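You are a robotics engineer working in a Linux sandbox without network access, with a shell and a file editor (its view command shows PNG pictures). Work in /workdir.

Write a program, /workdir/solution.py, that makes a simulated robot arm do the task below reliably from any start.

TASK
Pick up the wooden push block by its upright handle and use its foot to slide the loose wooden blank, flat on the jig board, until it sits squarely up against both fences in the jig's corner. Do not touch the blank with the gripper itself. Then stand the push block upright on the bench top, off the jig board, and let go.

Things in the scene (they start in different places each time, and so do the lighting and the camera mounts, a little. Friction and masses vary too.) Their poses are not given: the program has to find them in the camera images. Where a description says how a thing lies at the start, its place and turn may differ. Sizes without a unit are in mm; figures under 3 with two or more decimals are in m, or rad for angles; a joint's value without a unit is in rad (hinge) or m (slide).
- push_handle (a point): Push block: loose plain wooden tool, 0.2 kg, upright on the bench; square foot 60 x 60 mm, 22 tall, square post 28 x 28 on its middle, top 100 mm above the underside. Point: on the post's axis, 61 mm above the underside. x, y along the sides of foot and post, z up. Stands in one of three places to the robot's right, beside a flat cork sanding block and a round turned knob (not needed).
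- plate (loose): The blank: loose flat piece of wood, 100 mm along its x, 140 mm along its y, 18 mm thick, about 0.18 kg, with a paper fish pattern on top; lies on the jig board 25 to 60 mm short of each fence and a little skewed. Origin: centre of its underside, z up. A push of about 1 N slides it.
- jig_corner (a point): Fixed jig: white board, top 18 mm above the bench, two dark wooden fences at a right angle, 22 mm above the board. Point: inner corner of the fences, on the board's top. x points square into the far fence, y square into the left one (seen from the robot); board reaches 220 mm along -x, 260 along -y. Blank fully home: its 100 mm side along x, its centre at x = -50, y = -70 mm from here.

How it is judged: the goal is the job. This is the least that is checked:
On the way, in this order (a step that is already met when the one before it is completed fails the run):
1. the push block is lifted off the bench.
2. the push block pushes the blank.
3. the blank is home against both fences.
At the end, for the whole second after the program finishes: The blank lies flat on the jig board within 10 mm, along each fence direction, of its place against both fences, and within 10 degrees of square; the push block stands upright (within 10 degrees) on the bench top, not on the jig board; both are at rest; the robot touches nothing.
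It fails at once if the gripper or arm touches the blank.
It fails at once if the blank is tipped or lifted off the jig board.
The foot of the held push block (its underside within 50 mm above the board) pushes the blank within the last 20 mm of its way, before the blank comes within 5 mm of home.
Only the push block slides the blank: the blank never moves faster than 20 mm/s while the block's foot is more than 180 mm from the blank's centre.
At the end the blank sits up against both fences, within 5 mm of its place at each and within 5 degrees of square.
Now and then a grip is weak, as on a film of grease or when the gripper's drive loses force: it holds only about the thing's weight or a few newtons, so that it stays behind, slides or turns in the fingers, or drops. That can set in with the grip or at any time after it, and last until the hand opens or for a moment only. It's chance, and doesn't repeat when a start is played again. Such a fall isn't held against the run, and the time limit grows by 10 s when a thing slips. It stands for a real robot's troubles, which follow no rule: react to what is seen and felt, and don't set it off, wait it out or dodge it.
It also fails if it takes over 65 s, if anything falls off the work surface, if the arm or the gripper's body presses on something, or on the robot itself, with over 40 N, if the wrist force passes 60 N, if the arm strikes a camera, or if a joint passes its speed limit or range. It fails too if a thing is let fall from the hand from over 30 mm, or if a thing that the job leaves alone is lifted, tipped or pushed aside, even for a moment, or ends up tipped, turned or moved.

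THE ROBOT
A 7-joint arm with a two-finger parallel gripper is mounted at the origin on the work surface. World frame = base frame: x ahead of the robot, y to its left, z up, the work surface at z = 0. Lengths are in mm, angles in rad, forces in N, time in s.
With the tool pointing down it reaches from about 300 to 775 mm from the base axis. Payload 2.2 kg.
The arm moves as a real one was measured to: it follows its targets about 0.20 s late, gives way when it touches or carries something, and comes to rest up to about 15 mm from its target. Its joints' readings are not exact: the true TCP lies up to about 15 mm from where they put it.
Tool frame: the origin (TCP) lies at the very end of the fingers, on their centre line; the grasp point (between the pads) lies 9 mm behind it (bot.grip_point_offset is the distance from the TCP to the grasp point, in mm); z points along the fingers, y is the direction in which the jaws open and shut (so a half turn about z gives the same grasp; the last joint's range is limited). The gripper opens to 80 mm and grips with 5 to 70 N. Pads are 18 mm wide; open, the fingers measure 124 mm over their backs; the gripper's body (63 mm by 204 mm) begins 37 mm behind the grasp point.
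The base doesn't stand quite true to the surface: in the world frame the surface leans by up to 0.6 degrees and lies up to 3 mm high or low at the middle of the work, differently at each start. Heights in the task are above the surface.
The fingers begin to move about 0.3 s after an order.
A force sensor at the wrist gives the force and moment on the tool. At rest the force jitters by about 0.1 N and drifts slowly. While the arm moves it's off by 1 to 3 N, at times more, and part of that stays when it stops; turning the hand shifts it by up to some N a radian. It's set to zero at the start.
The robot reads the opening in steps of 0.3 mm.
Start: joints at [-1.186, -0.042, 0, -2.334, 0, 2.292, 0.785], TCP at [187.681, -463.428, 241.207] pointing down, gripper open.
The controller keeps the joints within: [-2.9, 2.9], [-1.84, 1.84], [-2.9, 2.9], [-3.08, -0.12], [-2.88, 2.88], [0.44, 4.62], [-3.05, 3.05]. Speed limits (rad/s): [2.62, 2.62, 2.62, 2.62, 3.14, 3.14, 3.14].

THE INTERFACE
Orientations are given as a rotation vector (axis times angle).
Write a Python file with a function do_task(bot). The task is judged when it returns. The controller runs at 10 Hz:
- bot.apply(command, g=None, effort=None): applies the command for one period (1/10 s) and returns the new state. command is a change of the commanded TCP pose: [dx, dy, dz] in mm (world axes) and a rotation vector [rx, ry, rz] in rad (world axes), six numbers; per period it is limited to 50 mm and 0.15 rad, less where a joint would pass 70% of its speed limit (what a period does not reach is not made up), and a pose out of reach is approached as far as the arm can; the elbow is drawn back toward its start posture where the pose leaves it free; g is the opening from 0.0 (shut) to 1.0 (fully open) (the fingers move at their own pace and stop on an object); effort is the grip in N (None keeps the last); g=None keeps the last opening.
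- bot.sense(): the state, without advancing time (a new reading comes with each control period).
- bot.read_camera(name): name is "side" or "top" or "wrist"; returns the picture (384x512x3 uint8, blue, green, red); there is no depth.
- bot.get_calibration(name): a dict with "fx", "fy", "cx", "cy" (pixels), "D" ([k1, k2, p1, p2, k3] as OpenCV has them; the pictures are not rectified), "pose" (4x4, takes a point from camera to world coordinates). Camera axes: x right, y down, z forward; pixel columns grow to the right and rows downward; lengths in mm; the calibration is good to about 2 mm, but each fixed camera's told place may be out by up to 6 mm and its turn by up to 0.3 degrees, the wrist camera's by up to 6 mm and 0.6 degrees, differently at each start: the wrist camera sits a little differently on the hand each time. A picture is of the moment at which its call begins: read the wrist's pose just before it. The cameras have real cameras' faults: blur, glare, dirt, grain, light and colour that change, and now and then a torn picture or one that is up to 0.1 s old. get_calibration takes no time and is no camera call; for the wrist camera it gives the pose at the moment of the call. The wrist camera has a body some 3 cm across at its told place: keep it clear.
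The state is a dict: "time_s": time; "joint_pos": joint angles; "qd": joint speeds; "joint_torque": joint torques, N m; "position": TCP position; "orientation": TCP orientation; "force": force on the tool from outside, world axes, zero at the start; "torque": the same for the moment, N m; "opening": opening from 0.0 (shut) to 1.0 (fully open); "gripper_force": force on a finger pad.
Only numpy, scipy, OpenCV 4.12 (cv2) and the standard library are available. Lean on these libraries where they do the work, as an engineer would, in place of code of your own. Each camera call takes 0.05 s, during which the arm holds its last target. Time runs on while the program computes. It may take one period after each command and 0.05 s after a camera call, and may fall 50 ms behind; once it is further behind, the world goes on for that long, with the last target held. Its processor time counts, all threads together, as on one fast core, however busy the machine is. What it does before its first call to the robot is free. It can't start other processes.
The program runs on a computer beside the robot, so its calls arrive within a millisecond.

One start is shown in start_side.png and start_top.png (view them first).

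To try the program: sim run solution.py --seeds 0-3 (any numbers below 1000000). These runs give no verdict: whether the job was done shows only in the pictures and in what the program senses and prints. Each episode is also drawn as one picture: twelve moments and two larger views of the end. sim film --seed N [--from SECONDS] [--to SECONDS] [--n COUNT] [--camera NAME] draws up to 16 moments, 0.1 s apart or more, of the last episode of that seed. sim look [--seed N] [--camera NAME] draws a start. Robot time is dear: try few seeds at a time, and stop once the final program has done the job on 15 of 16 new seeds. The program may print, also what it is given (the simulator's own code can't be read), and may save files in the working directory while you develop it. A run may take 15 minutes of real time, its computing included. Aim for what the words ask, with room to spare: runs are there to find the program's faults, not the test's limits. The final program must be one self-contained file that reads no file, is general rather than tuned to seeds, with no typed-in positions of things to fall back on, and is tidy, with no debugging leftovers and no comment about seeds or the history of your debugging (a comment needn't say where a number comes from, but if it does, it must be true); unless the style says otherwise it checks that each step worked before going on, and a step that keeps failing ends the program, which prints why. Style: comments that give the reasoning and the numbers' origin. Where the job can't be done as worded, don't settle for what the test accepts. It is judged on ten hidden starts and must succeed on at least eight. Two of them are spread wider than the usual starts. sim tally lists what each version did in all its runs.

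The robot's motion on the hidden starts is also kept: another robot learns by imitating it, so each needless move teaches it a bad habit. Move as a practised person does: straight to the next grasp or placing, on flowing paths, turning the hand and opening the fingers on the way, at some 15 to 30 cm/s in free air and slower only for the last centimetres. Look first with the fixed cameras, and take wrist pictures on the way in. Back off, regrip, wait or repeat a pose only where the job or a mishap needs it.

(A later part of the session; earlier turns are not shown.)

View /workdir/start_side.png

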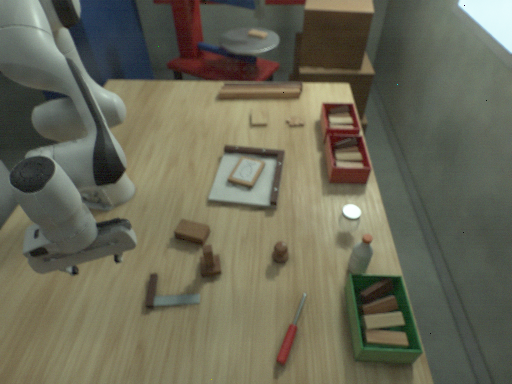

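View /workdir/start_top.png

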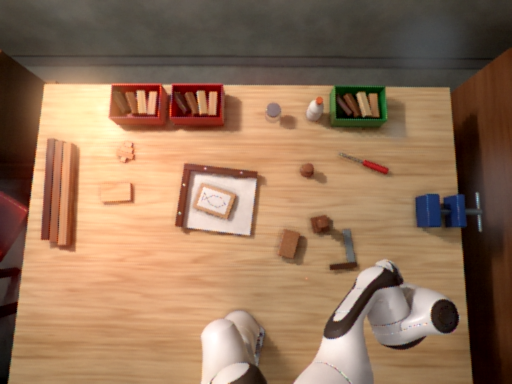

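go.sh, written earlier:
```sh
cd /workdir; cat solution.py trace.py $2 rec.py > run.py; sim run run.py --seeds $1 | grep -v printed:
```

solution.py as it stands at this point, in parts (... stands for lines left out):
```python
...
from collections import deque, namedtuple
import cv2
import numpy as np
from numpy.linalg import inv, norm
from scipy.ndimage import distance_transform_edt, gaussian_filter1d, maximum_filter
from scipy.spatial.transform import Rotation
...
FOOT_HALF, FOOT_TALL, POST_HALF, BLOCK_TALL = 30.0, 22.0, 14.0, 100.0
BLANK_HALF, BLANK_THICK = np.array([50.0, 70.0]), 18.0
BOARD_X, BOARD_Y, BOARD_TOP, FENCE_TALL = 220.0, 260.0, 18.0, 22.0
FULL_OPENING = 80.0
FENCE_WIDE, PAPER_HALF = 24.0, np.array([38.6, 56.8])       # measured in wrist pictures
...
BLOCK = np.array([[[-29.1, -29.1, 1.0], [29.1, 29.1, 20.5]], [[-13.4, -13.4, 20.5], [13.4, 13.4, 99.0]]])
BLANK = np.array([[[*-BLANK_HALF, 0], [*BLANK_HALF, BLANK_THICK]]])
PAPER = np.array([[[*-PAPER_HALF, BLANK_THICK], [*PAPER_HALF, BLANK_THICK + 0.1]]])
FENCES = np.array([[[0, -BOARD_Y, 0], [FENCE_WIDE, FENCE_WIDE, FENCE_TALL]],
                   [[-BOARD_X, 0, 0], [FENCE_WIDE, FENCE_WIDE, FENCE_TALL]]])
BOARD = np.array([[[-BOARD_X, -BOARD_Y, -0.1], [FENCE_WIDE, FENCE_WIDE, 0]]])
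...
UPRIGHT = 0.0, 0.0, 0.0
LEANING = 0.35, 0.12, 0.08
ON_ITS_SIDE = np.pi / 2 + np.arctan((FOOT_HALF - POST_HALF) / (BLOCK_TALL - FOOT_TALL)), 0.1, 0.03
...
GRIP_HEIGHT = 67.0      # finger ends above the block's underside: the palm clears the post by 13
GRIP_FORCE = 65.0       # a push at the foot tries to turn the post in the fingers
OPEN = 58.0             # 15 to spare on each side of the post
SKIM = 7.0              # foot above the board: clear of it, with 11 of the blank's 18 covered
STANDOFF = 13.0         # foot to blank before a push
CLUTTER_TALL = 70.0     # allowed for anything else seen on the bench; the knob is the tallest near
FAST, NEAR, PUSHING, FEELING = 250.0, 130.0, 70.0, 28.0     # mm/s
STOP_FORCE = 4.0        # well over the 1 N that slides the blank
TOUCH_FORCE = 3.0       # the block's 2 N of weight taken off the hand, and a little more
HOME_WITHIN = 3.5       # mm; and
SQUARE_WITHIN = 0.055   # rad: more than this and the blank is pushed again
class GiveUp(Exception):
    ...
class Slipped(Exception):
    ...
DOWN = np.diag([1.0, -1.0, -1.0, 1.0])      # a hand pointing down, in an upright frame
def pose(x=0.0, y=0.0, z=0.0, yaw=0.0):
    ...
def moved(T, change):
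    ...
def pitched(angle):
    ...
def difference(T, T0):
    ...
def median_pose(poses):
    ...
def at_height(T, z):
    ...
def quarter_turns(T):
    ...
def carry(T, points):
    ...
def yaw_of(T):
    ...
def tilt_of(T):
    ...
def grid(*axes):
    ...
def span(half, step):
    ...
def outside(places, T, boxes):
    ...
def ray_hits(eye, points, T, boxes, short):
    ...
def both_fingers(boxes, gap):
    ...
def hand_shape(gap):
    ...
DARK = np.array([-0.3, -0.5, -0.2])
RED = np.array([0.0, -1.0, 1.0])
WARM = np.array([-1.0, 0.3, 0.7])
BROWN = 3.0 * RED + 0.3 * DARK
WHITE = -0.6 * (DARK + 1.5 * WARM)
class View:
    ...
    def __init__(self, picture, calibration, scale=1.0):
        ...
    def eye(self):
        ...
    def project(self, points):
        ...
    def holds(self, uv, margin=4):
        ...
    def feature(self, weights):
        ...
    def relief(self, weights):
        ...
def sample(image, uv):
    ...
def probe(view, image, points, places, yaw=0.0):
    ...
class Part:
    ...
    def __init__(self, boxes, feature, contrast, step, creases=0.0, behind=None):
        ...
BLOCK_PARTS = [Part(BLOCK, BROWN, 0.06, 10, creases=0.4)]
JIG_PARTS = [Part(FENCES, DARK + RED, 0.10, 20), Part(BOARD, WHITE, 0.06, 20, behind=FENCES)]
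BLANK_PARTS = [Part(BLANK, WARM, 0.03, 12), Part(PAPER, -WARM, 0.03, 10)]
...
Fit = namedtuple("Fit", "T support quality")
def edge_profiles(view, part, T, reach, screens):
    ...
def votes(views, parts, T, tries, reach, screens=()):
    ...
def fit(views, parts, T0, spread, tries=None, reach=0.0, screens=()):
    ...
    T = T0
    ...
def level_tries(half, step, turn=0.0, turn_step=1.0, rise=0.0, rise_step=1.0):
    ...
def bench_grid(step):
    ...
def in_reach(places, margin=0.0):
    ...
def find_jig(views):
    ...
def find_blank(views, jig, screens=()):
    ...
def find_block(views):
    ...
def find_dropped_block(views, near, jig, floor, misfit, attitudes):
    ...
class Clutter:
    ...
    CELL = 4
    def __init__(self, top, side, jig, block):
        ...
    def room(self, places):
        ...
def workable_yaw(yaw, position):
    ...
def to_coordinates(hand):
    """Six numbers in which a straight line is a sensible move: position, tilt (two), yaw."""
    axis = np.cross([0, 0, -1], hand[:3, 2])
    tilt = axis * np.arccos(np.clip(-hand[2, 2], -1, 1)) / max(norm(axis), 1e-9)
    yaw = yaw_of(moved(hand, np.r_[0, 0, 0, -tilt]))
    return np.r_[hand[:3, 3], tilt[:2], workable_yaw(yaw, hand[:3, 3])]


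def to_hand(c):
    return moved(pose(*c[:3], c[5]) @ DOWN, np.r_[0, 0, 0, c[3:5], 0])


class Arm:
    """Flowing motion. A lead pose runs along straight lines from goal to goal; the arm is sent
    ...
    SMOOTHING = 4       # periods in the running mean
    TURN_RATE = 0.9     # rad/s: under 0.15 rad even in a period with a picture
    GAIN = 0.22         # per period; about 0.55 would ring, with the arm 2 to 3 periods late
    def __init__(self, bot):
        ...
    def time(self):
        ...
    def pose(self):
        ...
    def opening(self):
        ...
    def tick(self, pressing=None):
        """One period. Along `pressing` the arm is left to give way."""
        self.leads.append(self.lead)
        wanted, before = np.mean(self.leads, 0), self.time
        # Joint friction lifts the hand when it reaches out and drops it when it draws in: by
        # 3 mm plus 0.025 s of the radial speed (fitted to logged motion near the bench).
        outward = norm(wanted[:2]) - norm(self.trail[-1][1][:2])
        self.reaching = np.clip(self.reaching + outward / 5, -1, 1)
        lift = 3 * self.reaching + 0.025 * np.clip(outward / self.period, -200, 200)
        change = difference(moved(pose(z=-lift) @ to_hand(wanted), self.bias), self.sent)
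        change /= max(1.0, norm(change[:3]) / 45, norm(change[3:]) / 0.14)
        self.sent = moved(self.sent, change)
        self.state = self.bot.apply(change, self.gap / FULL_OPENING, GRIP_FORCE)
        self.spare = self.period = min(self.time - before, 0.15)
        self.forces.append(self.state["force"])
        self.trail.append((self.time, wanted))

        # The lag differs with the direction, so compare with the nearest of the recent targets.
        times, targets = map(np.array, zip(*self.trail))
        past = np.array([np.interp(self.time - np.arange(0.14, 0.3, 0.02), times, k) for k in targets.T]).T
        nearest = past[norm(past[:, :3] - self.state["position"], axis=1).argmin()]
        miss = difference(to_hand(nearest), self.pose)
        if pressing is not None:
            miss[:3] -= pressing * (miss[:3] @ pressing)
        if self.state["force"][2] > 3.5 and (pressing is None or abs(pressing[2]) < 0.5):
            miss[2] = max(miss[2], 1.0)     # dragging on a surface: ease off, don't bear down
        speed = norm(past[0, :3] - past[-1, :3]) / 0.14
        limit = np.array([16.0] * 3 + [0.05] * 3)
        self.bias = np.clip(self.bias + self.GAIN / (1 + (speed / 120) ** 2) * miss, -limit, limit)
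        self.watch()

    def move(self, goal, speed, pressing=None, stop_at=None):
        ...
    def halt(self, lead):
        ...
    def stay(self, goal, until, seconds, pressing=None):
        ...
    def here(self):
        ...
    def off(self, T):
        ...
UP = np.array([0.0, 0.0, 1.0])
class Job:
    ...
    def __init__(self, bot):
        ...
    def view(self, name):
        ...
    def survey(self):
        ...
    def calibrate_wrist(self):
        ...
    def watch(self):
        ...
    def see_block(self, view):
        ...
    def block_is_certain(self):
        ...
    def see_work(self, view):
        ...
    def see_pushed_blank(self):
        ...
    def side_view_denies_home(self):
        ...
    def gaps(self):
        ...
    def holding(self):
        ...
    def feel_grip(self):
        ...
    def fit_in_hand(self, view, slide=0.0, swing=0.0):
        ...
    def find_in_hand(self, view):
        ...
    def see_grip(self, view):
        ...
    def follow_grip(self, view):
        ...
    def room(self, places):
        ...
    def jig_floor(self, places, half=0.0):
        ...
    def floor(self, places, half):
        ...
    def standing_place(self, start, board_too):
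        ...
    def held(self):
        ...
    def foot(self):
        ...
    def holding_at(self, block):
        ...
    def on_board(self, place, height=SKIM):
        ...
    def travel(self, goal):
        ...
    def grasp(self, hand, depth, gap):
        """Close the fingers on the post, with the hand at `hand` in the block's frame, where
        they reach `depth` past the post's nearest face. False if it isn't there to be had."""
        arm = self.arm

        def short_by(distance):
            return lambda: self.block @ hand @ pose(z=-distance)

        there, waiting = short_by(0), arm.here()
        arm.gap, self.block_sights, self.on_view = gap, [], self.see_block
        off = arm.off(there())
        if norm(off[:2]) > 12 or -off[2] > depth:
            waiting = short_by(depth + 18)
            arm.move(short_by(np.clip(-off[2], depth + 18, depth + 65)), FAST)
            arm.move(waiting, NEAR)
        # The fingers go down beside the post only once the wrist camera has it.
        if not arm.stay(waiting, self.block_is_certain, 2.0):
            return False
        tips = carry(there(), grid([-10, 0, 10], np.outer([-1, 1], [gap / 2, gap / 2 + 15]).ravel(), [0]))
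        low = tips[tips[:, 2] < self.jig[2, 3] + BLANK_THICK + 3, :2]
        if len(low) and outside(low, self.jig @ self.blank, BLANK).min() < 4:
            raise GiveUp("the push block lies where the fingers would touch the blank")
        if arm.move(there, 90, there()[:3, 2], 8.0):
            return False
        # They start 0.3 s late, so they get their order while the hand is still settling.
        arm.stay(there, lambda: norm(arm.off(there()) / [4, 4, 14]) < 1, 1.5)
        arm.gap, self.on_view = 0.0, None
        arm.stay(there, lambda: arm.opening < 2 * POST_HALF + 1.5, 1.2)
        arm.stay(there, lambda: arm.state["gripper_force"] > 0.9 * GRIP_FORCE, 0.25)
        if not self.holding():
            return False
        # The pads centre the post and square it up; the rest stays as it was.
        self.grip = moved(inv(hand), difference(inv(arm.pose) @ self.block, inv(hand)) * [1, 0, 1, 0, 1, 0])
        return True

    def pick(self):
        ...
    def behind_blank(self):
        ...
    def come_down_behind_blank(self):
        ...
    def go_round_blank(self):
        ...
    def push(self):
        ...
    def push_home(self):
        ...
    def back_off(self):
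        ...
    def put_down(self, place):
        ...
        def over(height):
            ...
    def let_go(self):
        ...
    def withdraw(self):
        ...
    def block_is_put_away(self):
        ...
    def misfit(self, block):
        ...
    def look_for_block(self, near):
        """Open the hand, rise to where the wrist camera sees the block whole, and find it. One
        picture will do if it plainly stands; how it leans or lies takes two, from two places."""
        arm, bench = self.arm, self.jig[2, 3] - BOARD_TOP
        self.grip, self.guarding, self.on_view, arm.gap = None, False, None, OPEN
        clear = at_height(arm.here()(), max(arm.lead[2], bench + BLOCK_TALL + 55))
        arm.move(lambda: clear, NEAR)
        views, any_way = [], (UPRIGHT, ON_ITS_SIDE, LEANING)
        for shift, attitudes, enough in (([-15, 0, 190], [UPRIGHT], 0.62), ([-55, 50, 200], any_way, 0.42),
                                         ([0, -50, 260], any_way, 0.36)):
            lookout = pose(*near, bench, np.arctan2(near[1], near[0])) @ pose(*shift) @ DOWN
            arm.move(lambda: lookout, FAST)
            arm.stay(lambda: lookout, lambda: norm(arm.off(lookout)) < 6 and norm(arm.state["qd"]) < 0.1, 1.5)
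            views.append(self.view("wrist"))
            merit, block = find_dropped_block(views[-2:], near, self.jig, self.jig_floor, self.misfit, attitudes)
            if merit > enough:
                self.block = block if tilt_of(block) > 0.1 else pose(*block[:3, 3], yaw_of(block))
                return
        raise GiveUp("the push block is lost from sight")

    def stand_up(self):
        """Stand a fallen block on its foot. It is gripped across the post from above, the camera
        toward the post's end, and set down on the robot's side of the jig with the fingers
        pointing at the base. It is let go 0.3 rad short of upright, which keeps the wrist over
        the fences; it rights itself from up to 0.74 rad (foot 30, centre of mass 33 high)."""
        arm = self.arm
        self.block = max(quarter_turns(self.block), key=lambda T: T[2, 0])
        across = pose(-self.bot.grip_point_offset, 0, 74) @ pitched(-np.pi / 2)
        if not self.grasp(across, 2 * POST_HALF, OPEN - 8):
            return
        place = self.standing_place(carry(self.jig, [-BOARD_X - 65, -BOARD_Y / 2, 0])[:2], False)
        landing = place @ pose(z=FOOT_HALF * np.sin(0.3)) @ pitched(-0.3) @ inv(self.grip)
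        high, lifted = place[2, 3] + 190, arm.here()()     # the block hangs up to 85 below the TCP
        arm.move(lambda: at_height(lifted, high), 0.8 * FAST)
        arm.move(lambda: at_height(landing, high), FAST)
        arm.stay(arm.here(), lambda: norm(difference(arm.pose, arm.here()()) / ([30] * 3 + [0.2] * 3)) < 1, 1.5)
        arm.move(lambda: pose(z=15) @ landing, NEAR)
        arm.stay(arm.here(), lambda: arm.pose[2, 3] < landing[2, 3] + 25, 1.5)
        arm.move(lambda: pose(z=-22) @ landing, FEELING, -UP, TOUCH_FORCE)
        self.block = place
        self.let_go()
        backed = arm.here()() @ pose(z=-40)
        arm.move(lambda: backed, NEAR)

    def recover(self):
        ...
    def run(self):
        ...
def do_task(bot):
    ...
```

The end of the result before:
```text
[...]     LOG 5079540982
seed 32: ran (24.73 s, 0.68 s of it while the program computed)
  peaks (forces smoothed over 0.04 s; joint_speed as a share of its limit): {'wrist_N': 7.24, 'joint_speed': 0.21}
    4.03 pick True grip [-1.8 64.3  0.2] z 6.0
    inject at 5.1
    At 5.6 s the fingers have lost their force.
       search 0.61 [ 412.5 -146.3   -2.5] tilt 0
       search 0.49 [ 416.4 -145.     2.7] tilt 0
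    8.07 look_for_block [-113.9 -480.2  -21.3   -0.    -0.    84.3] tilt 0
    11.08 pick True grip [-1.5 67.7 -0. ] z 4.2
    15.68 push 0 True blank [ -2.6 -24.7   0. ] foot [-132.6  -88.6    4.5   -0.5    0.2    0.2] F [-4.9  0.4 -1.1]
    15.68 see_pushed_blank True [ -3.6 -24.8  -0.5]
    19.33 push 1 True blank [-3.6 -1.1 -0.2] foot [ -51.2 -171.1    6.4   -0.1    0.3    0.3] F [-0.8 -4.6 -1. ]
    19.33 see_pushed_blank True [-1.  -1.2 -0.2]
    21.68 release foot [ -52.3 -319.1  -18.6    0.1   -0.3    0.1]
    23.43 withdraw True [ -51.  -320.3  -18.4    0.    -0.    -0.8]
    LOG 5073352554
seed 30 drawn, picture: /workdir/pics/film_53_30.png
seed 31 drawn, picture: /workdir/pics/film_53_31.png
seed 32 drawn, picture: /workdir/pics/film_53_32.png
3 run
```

```bash
cd /workdir; python3 - <<'E'
import pickle,numpy as np
from solution import *
np.set_printoptions(precision=2,suppress=True,linewidth=170)
L=pickle.load(open('logs/5092678336.pkl','rb'))
for d,g,s in L['steps'][::3]:
    if 7<s['time_s']<20:print('%.1f'%s['time_s'],s['joint_pos'],to_coordinates(moved(np.eye(4),np.r_[s['position'],s['orientation']])))
E
sim film --seed 30 --from 8 --to 17 --n 8
```

```text
7.3 [-0.25 -0.08  0.15 -2.53 -0.01  2.47  0.77] [452.98 -48.58 191.    -0.02  -0.01  -0.08]
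7.6 [-0.25 -0.1   0.14 -2.55  0.    2.46  0.77] [445.18 -49.82 191.73  -0.01  -0.01  -0.1 ]
7.9 [-0.23 -0.12  0.14 -2.57  0.02  2.45  0.79] [437.58 -40.87 192.    -0.     0.    -0.11]
8.2 [-0.15 -0.2   0.15 -2.63  0.05  2.42  0.85] [416.97  -1.98 201.23   0.     0.01  -0.11]
8.5 [-0.13 -0.25  0.15 -2.67  0.05  2.42  0.87] [404.73   7.28 204.74  -0.     0.    -0.11]
9.5 [-0.12 -0.25  0.13 -2.68  0.05  2.42  0.85] [402.2    5.77 203.21   0.     0.    -0.09]
9.9 [-0.07 -0.26  0.06 -2.72  0.05  2.47  0.53] [396.    -1.46 195.4    0.02  -0.01   0.21]
10.2 [-0.03 -0.27 -0.   -2.77  0.02  2.54  0.21] [387.71 -13.01 185.36   0.01  -0.04   0.52]
10.6 [ 0.01 -0.28 -0.1  -2.83 -0.03  2.63 -0.19] [376.85 -27.75 173.61   0.01  -0.08   0.91]
11.0 [ 0.05 -0.29 -0.19 -2.88 -0.07  2.7  -0.54] [367.28 -41.19 163.31   0.01  -0.1    1.25]
11.4 [ 0.09 -0.3  -0.28 -2.95 -0.15  2.78 -0.87] [351.73 -49.03 151.54   0.    -0.13   1.61]
11.7 [ 0.12 -0.31 -0.38 -2.99 -0.24  2.85 -1.17] [339.58 -58.15 142.69   0.    -0.15   1.93]
12.1 [ 0.14 -0.31 -0.5  -3.03 -0.37  2.91 -1.5 ] [326.48 -69.78 133.1    0.    -0.18   2.29]
12.5 [ 0.17 -0.31 -0.63 -3.06 -0.56  2.96 -1.72] [315.4  -78.16 126.13  -0.    -0.2    2.6 ]
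12.9 [ 0.23 -0.28 -0.83 -3.07 -0.81  3.03 -1.97] [304.07 -88.21 116.8    0.    -0.23   2.96]
13.2 [ 0.28 -0.2  -0.95 -3.07 -0.9   3.15 -2.22] [297.71 -95.9  104.35   0.01  -0.25   3.22]
13.6 [ 0.77 -0.1  -1.4  -3.07 -0.75  3.25 -2.41] [296.97 -89.51  83.65   0.04  -0.24   3.32]
14.0 [ 1.28 -0.09 -1.82 -3.07 -0.5   3.3  -2.59] [305.7  -89.9   77.04   0.04  -0.25   3.32]
14.4 [ 1.79 -0.12 -2.21 -3.06 -0.11  3.36 -2.86] [311.73 -91.63  66.32   0.02  -0.25   3.33]
14.7 [ 1.83 -0.13 -2.24 -3.05 -0.08  3.36 -2.89] [313.88 -98.03  65.97   0.02  -0.25   3.32]
15.1 [ 1.85 -0.13 -2.26 -3.04 -0.05  3.33 -2.9 ] [ 316.91 -101.01   65.31    0.01   -0.24    3.32]
15.5 [ 1.86 -0.13 -2.26 -3.03 -0.05  3.32 -2.9 ] [ 317.63 -100.82   64.55    0.02   -0.23    3.32]
15.8 [ 1.86 -0.13 -2.26 -3.03 -0.05  3.31 -2.9 ] [ 317.27 -100.71   64.09    0.02   -0.22    3.32]
16.1 [ 1.86 -0.13 -2.26 -3.03 -0.05  3.31 -2.9 ] [ 317.13 -100.64   63.98    0.02   -0.22    3.32]
16.4 [ 1.86 -0.13 -2.26 -3.03 -0.05  3.31 -2.9 ] [ 317.13 -100.63   63.97    0.02   -0.22    3.32]
16.7 [ 1.59 -0.12 -2.03 -3.03 -0.19  3.28 -2.8 ] [321.97 -94.42  71.8    0.04  -0.23   3.33]
17.0 [ 1.04 -0.12 -1.57 -3.02 -0.49  3.19 -2.59] [317.56 -95.54  82.5    0.04  -0.21   3.33]
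17.3 [ 0.58 -0.22 -1.16 -3.01 -0.72  3.03 -2.42] [312.5  -93.83  99.34   0.03  -0.18   3.33]
17.6 [ 0.41 -0.43 -1.   -3.   -0.77  2.81 -2.38] [319.87 -96.93 137.85   0.04  -0.19   3.31]
17.9 [ 0.34 -0.57 -0.92 -3.   -0.77  2.72 -2.25] [325.49 -97.86 167.65   0.04  -0.23   3.18]
18.2 [ 0.28 -0.58 -0.84 -3.   -0.74  2.71 -1.98] [327.31 -95.86 176.03   0.01  -0.24   2.92]
18.5 [ 0.23 -0.57 -0.73 -3.01 -0.68  2.7  -1.69] [328.22 -92.61 181.59  -0.01  -0.23   2.62]
18.8 [ 0.18 -0.55 -0.64 -3.01 -0.63  2.7  -1.42] [329.5  -90.07 183.54  -0.03  -0.22   2.34]
19.1 [ 0.15 -0.53 -0.57 -3.   -0.56  2.7  -1.18] [331.35 -86.54 184.34  -0.03  -0.21   2.07]
19.4 [ 0.13 -0.51 -0.5  -2.98 -0.48  2.68 -0.94] [337.47 -85.54 187.36  -0.04  -0.19   1.8 ]
19.7 [ 0.11 -0.48 -0.45 -2.95 -0.4   2.65 -0.71] [343.74 -84.85 189.99  -0.04  -0.16   1.53]
20.0 [ 0.08 -0.45 -0.39 -2.91 -0.32  2.6  -0.49] [348.47 -84.32 192.53  -0.04  -0.13   1.26]
picture: /workdir/pics/part_0_30.png
```

```bash
cd /workdir; python3 - <<'E'
s=open('solution.py').read()
def rep(a,b,n=1):
    global s
    assert s.count(a)==n,(s.count(a),a); s=s.replace(a,b)
def cut(a,b,new):
    global s
    i=s.index(a);j=s.index(b,i);s=s[:i]+new+s[j:]
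rep('''def to_hand(c):''','''def wrist_radius(hand):
    """How far from the base axis the wrist is, some 210 behind the TCP. Much under 300 the
    elbow comes to the end of its range."""
    return norm(carry(hand, [0, 0, -210])[:2])


def to_hand(c):''')
rep('''        self.forces.append(self.state["force"])
''','''        if self.state["joint_pos"][3] < -3.05:
            raise GiveUp("the arm would have to fold up against itself")
        self.forces.append(self.state["force"])
''')
rep('''        there, waiting = short_by(0), arm.here()
''','''        there, waiting = short_by(0), arm.here()
        if min(wrist_radius(there()), wrist_radius(short_by(depth + 65)())) < 280:
            raise GiveUp("the push block lies too near the base to be gripped")
''')
rep('''            lookout = pose(*near, bench, np.arctan2(near[1], near[0])) @ pose(*shift) @ DOWN
''','''            lookout = (pose(yaw=np.arctan2(near[1], near[0]))
                       @ pose(max(norm(near) + shift[0], 330), shift[1], bench + shift[2]) @ DOWN)
''')
cut("        pointing at the base. It is let go","        high, lifted =",'''        pointing at the base. It is let go up to 0.5 rad short of upright, which keeps the wrist
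        over the fences; it rights itself from 0.74 (half foot 30, centre of mass 33 high)."""
        arm = self.arm
        self.block = max(quarter_turns(self.block), key=lambda T: T[2, 0])
        # Square to the post if the wrist has room for that, else leaning toward the foot.
        for slant in (0.0, 0.1, 0.22):
            across = pose(z=76) @ pitched(-np.pi / 2 - slant) @ pose(z=self.bot.grip_point_offset)
            if wrist_radius(self.block @ across @ pose(z=-90)) > 320:
                break
        if not self.grasp(across, 2 * POST_HALF, OPEN - 8):
            return
        place = self.standing_place(carry(self.jig, [-BOARD_X - 65, -BOARD_Y / 2, 0])[:2], False)
        short = 0.28 + slant
        landing = place @ pose(z=FOOT_HALF * np.sin(short)) @ pitched(-short) @ inv(self.grip)
''')
open('solution.py','w').write(s)
E
cat > top.py <<'E'
# test only: topple the block once after the first grasp
_ph=Job.push_home;_T={}
def _p(s):
    if not _T:
        _T[0]=1;rng=np.random.default_rng();s.guarding=False;a=s.arm
        loc=[(-200,-330),(-190,-230),(-120,-330),(-280,-260)][rng.integers(4)]
        P=s.standing_place(carry(s.jig,[*loc,0])[:2],True)
        H=a.here()();a.move(lambda:at_height(H,180),200)
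        d=rng.uniform(0,6.28);G=at_height(P@inv(s.grip),180);a.move(lambda:G,250)
        ax=np.r_[np.cos(d),np.sin(d),0]*.9
        G2=moved(G,np.r_[0,0,0,ax])
        if wrist_radius(G2)<330:G2=moved(G,np.r_[0,0,0,-ax])
        a.move(lambda:G2,250);G3=at_height(G2,P[2,3]+105);a.move(lambda:G3,200);a.stay(a.here(),lambda:False,.6)
        a.gap=80;g=s.grip;s.grip=None;a.stay(a.here(),lambda:False,1.);s.grip=g
        print('toppled at %.1f'%a.time);raise Slipped('test')
    return _ph(s)
Job.push_home=_p
E
sh go.sh 40-43 top.py > out.txt; grep -v -e survey -e come_down out.txt | cut -c1-150
```

```text
seed 40: ran (28.54 s, 1.39 s of it while the program computed)
  peaks (forces smoothed over 0.04 s; joint_speed as a share of its limit): {'wrist_N': 6.81, 'joint_speed': 0.36}
    4.12 pick True grip [-3.5 65.8 -0.2] z 8.4
    toppled at 8.6
    At 8.6 s test.
       search 0.57 [ 381.2 -181.9    1.2] tilt 0
       search 0.54 [ 383.1 -181.6    1.8] tilt 0
    12.07 look_for_block [-230.6 -389.7  -24.6   -0.    -0.    85.4] tilt 0
    15.59 pick True grip [-2.  66.2  0.1] z 6.0
    19.79 push 0 True blank [ -1.6 -28.6   0. ] foot [-131.6  -92.5    5.2   -0.5    0.3   -0.4] F [-4.9  1.2 -0.7]
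    19.79 see_pushed_blank True [ -1.2 -25.3  -0.2]
    23.24 push 1 True blank [-1.2 -5.  -0.1] foot [ -52.1 -175.     6.3   -0.1    0.3    0.3] F [-2.3 -5.4 -1.3]
    23.24 see_pushed_blank True [-2.2 -0.4  0.2]
    25.59 release foot [ -50.  -318.1  -17.7   -0.    -0.2    0.1]
    27.19 withdraw True [ -49.  -319.8  -16.9   -0.    -0.     0.3]
    LOG 5208146271
seed 41: ran (27.14 s, 0.74 s of it while the program computed)
  peaks (forces smoothed over 0.04 s; joint_speed as a share of its limit): {'wrist_N': 6.8, 'joint_speed': 0.36}
    4.34 pick True grip [-2.1 64.5 -0.1] z 8.1
    toppled at 9.2
    At 9.2 s test.
       search 0.76 [388.7 -36.4   2.1] tilt 0
    11.64 look_for_block [-310.6 -301.5  -24.1    0.     0.    -0.4] tilt 0
    14.14 pick True grip [-1.2 67.5 -0.1] z 4.2
    18.09 push 0 True blank [ -2.4 -46.1   0.6] foot [-132.4 -110.7    5.    -0.3    0.7   -0. ] F [-5.8 -1.6 -0.4]
    18.09 see_pushed_blank True [ -3.1 -45.4  -0.4]
    22.04 push 1 True blank [-3.1  0.   0. ] foot [ -50.  -169.     6.7    0.1    0.1   -0.1] F [ 0.4 -4.9 -1.9]
    22.04 see_pushed_blank True [-1.1  0.7  0. ]
    23.94 release foot [ -40.7 -316.1  -16.6   -0.2    0.6   -0. ]
    25.79 withdraw True [ -39.2 -321.1  -16.8   -0.     0.    -0.5]
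    LOG 5208180991
seed 42: ran (27.77 s, 0.47 s of it while the program computed)
  peaks (forces smoothed over 0.04 s; joint_speed as a share of its limit): {'wrist_N': 7.38, 'joint_speed': 0.66}
    4.07 pick True grip [-2.3 64.3 -0.2] z 4.3
    toppled at 9.1
    At 9.1 s test.
       search 0.80 [511.3 -96.5  12.1] tilt 0
    11.67 look_for_block [-105.6 -359.1  -10.2   -0.    -0.    -9.4] tilt 0
    13.92 pick True grip [-3.6 66.5  0. ] z 5.8
    18.47 push 0 True blank [ -2.4 -24.9   0. ] foot [-132.4  -89.8    5.1   -0.3    0.8   -0.3] F [-4.7 -0.6 -1.2]
    18.47 see_pushed_blank True [ -3.8 -25.3  -1. ]
    22.02 push 1 True blank [-3.8 -1.8 -0.3] foot [ -52.2 -171.8    6.6    0.1    0.2   -0.1] F [-0.6 -6.2 -1.7]
    22.02 see_pushed_blank True [-1.2 -1.9  0.3]
    24.57 release foot [-132.8 -319.1  -21.6    0.    -0.3    0.1]
    26.42 withdraw True [-132.4 -321.1  -21.1   -0.     0.     0. ]
    LOG 5210833097
seed 43: ran (32.69 s, 0.44 s of it while the program computed)
  peaks (forces smoothed over 0.04 s; joint_speed as a share of its limit): {'wrist_N': 7.77, 'joint_speed': 0.69}
    5.29 pick True grip [-1.4 64.5 -0.3] z 7.5
    toppled at 10.3
    At 10.3 s test.
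       search 0.81 [ 578.  -220.2   29.2] tilt 0
    13.09 look_for_block [-141.7 -265.1    3.7    0.    -0.    74.5] tilt 0
    15.49 pick True grip [ 2.6 68.5  2.5] z 25.1
    19.44 push 0 True blank [ -0.9 -50.    0. ] foot [-130.9 -111.     6.9    3.7    3.2    1.6] F [-6.6 -1.4  0.2]
    19.44 see_pushed_blank True [ -2.4 -48.   -0.3]
    23.59 push 1 True blank [-2.4  0.   0. ] foot [ -49.3 -165.5    7.7    3.1    2.8    1.5] F [ 1.1 -5.2 -3.4]
    23.59 see_pushed_blank True [-4.6  2.9 -1.3]
    27.24 push 0 True blank [ 0.   2.9 -1.1] foot [-127.9  -57.1    5.     3.1    3.3    1.8] F [-5.9 -0.8 -0.5]
    27.24 see_pushed_blank True [ 1.6  0.4 -0.3]
    29.74 release foot [-283.9  -56.9  -15.5    2.4    3.7    1. ]
    31.34 withdraw True [-280.2  -62.3  -18.4   -0.    -0.    -0.7]
    LOG 5217285339
seed 40 drawn, picture: /workdir/pics/film_57_40.png
seed 41 drawn, picture: /workdir/pics/film_57_41.png
seed 42 drawn, picture: /workdir/pics/film_57_42.png
seed 43 drawn, picture: /workdir/pics/film_57_43.png
4 run
```

```bash
cd /workdir; python3 - <<'E'
s=open('solution.py').read()
a="        limit = np.array([16.0] * 3 + [0.05] * 3)\n"
assert a in s
s=s.replace(a,"        limit = np.array([28.0] * 3 + [0.2] * 3)    # room also for what a speed limit cuts off\n")
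open('solution.py','w').write(s)
E
sed -i 's/,0\]\*.9$/,0]*1.3/; s/P\[2,3\]+105/P[2,3]+88/; s/wrist_radius(G2)<330/wrist_radius(G2)<380/' top.py; sh go.sh 44-47 top.py > out.txt; grep -v -e survey -e come_down out.txt | cut -c1-150
```

```text
seed 44: ran (45.73 s, 1.62 s of it while the program computed)
  peaks (forces smoothed over 0.04 s; joint_speed as a share of its limit): {'wrist_N': 7.46, 'joint_speed': 0.39}
    4.96 pick True grip [-3.1 66.6  0. ] z 4.5
    toppled at 10.1
    At 10.1 s test.
       search 0.21 [ 443.1 -274.9    8.8] tilt 0
       search 0.62 [ 484.5 -165.5   38.3] tilt 102
    14.28 look_for_block [-231.  -366.7   15.8  -19.9  100.7   13.7] tilt 102
    The push block has fallen over.
    18.18 grasp True [-0.1  0.6 -0.1 -2.  -0.2  2.5  0.2]
    24.98 release foot [-281.2 -129.9  -16.6    0.   -16.    -0. ]
    25.77 stand_up [ 0.2  0.8  0.  -1.8 -0.1  1.3 -2.4]
       search 0.74 [378.   51.4   3.1] tilt 0
    30.88 look_for_block [-283.7 -130.9  -19.4    0.     0.    -2.1] tilt 0
    33.27 pick True grip [-1.8 64.7  0. ] z -1.9
    36.98 push 0 True blank [ -1.8 -28.7   0. ] foot [-131.8  -92.7    5.3    0.1    1.3    0.1] F [-6.4 -2.  -0.2]
    36.98 see_pushed_blank True [ -1.9 -23.1  -0.3]
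    40.42 push 1 True blank [-1.9 -0.1 -0.1] foot [ -50.4 -170.1    7.2   -0.1   -0.1    0.1] F [ 0.3 -4.5 -2.3]
    40.42 see_pushed_blank True [ 0.2  0.3 -0.9]
    42.42 release foot [ -50.3 -316.1  -17.9    0.1    0.7    0. ]
    44.42 withdraw True [ -49.4 -321.   -18.2   -0.     0.    -0.7]
    LOG 5294199147
seed 45: ran (29.92 s, 0.37 s of it while the program computed)
  peaks (forces smoothed over 0.04 s; joint_speed as a share of its limit): {'wrist_N': 8.57, 'joint_speed': 0.37}
    3.87 pick True grip [-3.2 67.8 -0.2] z 3.4
    toppled at 9.7
    At 9.7 s test.
       search 0.62 [ 344.4 -155.4    7.9] tilt 0
    13.37 look_for_block [-308.2 -199.4  -13.5    0.    -0.    59.6] tilt 0
    15.62 pick True grip [-1.4 64.8  0.1] z 4.9
    19.32 push 0 True blank [ -1.7 -30.    0. ] foot [-131.7  -94.6    4.7    0.2    0.8    0.4] F [-5.2 -0.6 -0.8]
    19.32 see_pushed_blank True [ -2.6 -29.5  -0.6]
    23.12 push 1 True blank [-2.6 -0.3 -0.1] foot [ -44.  -170.3    6.1    0.    -0.    -0.1] F [ 0.3 -5.  -2.7]
    23.12 see_pushed_blank True [ 0.5  0.3 -0.4]
    26.87 release foot [-277.9  -48.7  -18.5    0.1   -0.2   -0.2]
    28.62 withdraw True [-276.7  -51.2  -19.3   -0.    -0.    -0.5]
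    LOG 5283290856
seed 46: ran (46.67 s, 0.92 s of it while the program computed)
  peaks (forces smoothed over 0.04 s; joint_speed as a share of its limit): {'wrist_N': 7.16, 'joint_speed': 0.42}
    3.68 pick True grip [-2.1 63.3  0.1] z 5.6
    toppled at 8.9
    At 8.9 s test.
       search 0.17 [ 453.9 -219.1    6.8] tilt 0
       search 0.55 [339.8 -94.   34. ] tilt 100
    13.93 look_for_block [-306.8 -234.4   10.4   18.6   98.6  -15.7] tilt 100
    The push block has fallen over.
    17.32 grasp True [-0.2  0.4 -0.  -2.5  0.   2.7  0.8]
    25.12 release foot [-290.4 -130.9  -14.    -0.1  -16.1    0.3]
    25.92 stand_up [-0.   0.7  0.  -2.  -0.   1.4 -2.3]
       search 0.80 [354.7  16.1  10.8] tilt 0
    30.92 look_for_block [-285.2 -125.4  -12.7    0.    -0.    91.4] tilt 0
    33.17 pick True grip [-1.3 67.   0.1] z 0.8
    36.52 push 0 True blank [ -3.4 -55.7   1.7] foot [-133.4 -119.7    4.5    0.1    0.2   -0. ] F [-4.5 -1.  -0.9]
    36.52 see_pushed_blank True [ -4.2 -55.8  -0.4]
    40.52 push 1 True blank [-4.2  0.   0. ] foot [ -48.6 -167.9    6.5    0.2   -0.    -0.2] F [ 0.1 -5.1 -1.7]
    40.52 see_pushed_blank True [-1.4 -0.7  0.4]
    43.47 release foot [-282.1 -189.8  -21.1    0.    -0.4    0. ]
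    45.32 withdraw True [-281.8 -191.3  -19.9   -0.     0.     0.1]
    LOG 5298017356
seed 47: ran (50.57 s, 1.27 s of it while the program computed)
  peaks (forces smoothed over 0.04 s; joint_speed as a share of its limit): {'wrist_N': 7.86, 'joint_speed': 0.4}
    4.72 pick True grip [-3.8 65.9 -0.6] z 1.8
    toppled at 10.2
    At 10.2 s test.
       search 0.27 [ 363.8 -138.    -2.3] tilt 0
       search 0.59 [ 358.5 -134.3   36. ] tilt 101
    15.27 look_for_block [-222.2 -299.5   16.2   33.8   96.7  -26.8] tilt 101
    The push block has fallen over.
    19.07 grasp True [-0.5  0.4  0.  -2.4  0.2  2.7  1. ]
    27.17 release foot [-281.5 -130.4  -14.3   -0.   -16.1   -0. ]
    27.97 stand_up [-0.1  0.7  0.1 -2.1  0.1  1.5 -2.2]
       search 0.65 [334.7  49.2   3.7] tilt 0
    32.97 look_for_block [-282.  -124.3  -16.     0.    -0.    90.1] tilt 0
    35.37 pick True grip [-2.1 66.2  0.2] z 0.5
    At 35.6 s the fingers have lost their force.
    35.67 release foot [-284.  -122.7  -18.6    0.1   -0.1    1.9]
    37.27 pick True grip [-1.2 65.9  0.2] z 0.1
    40.72 push 0 True blank [ -1.4 -47.1   2.4] foot [-131.4 -111.1    4.5   -0.1    0.3    0.2] F [-4.7  1.2 -0.8]
    40.72 see_pushed_blank True [ -2.5 -50.   -0.2]
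    44.67 push 1 True blank [-2.5 -1.8  0. ] foot [ -50.7 -171.8    6.6    0.2    0.2   -0.3] F [-1.  -4.1 -2.4]
    44.67 see_pushed_blank True [-0.8  0.4 -0. ]
    47.37 release foot [-231.7 -319.1  -18.6    0.1   -0.4    0.1]
    49.22 withdraw True [-231.7 -321.4  -18.1   -0.     0.    -0. ]
    LOG 5301787480
seed 44 drawn, picture: /workdir/pics/film_61_44.png
seed 45 drawn, picture: /workdir/pics/film_61_45.png
seed 46 drawn, picture: /workdir/pics/film_61_46.png
seed 47 drawn, picture: /workdir/pics/film_61_47.png
4 run
```

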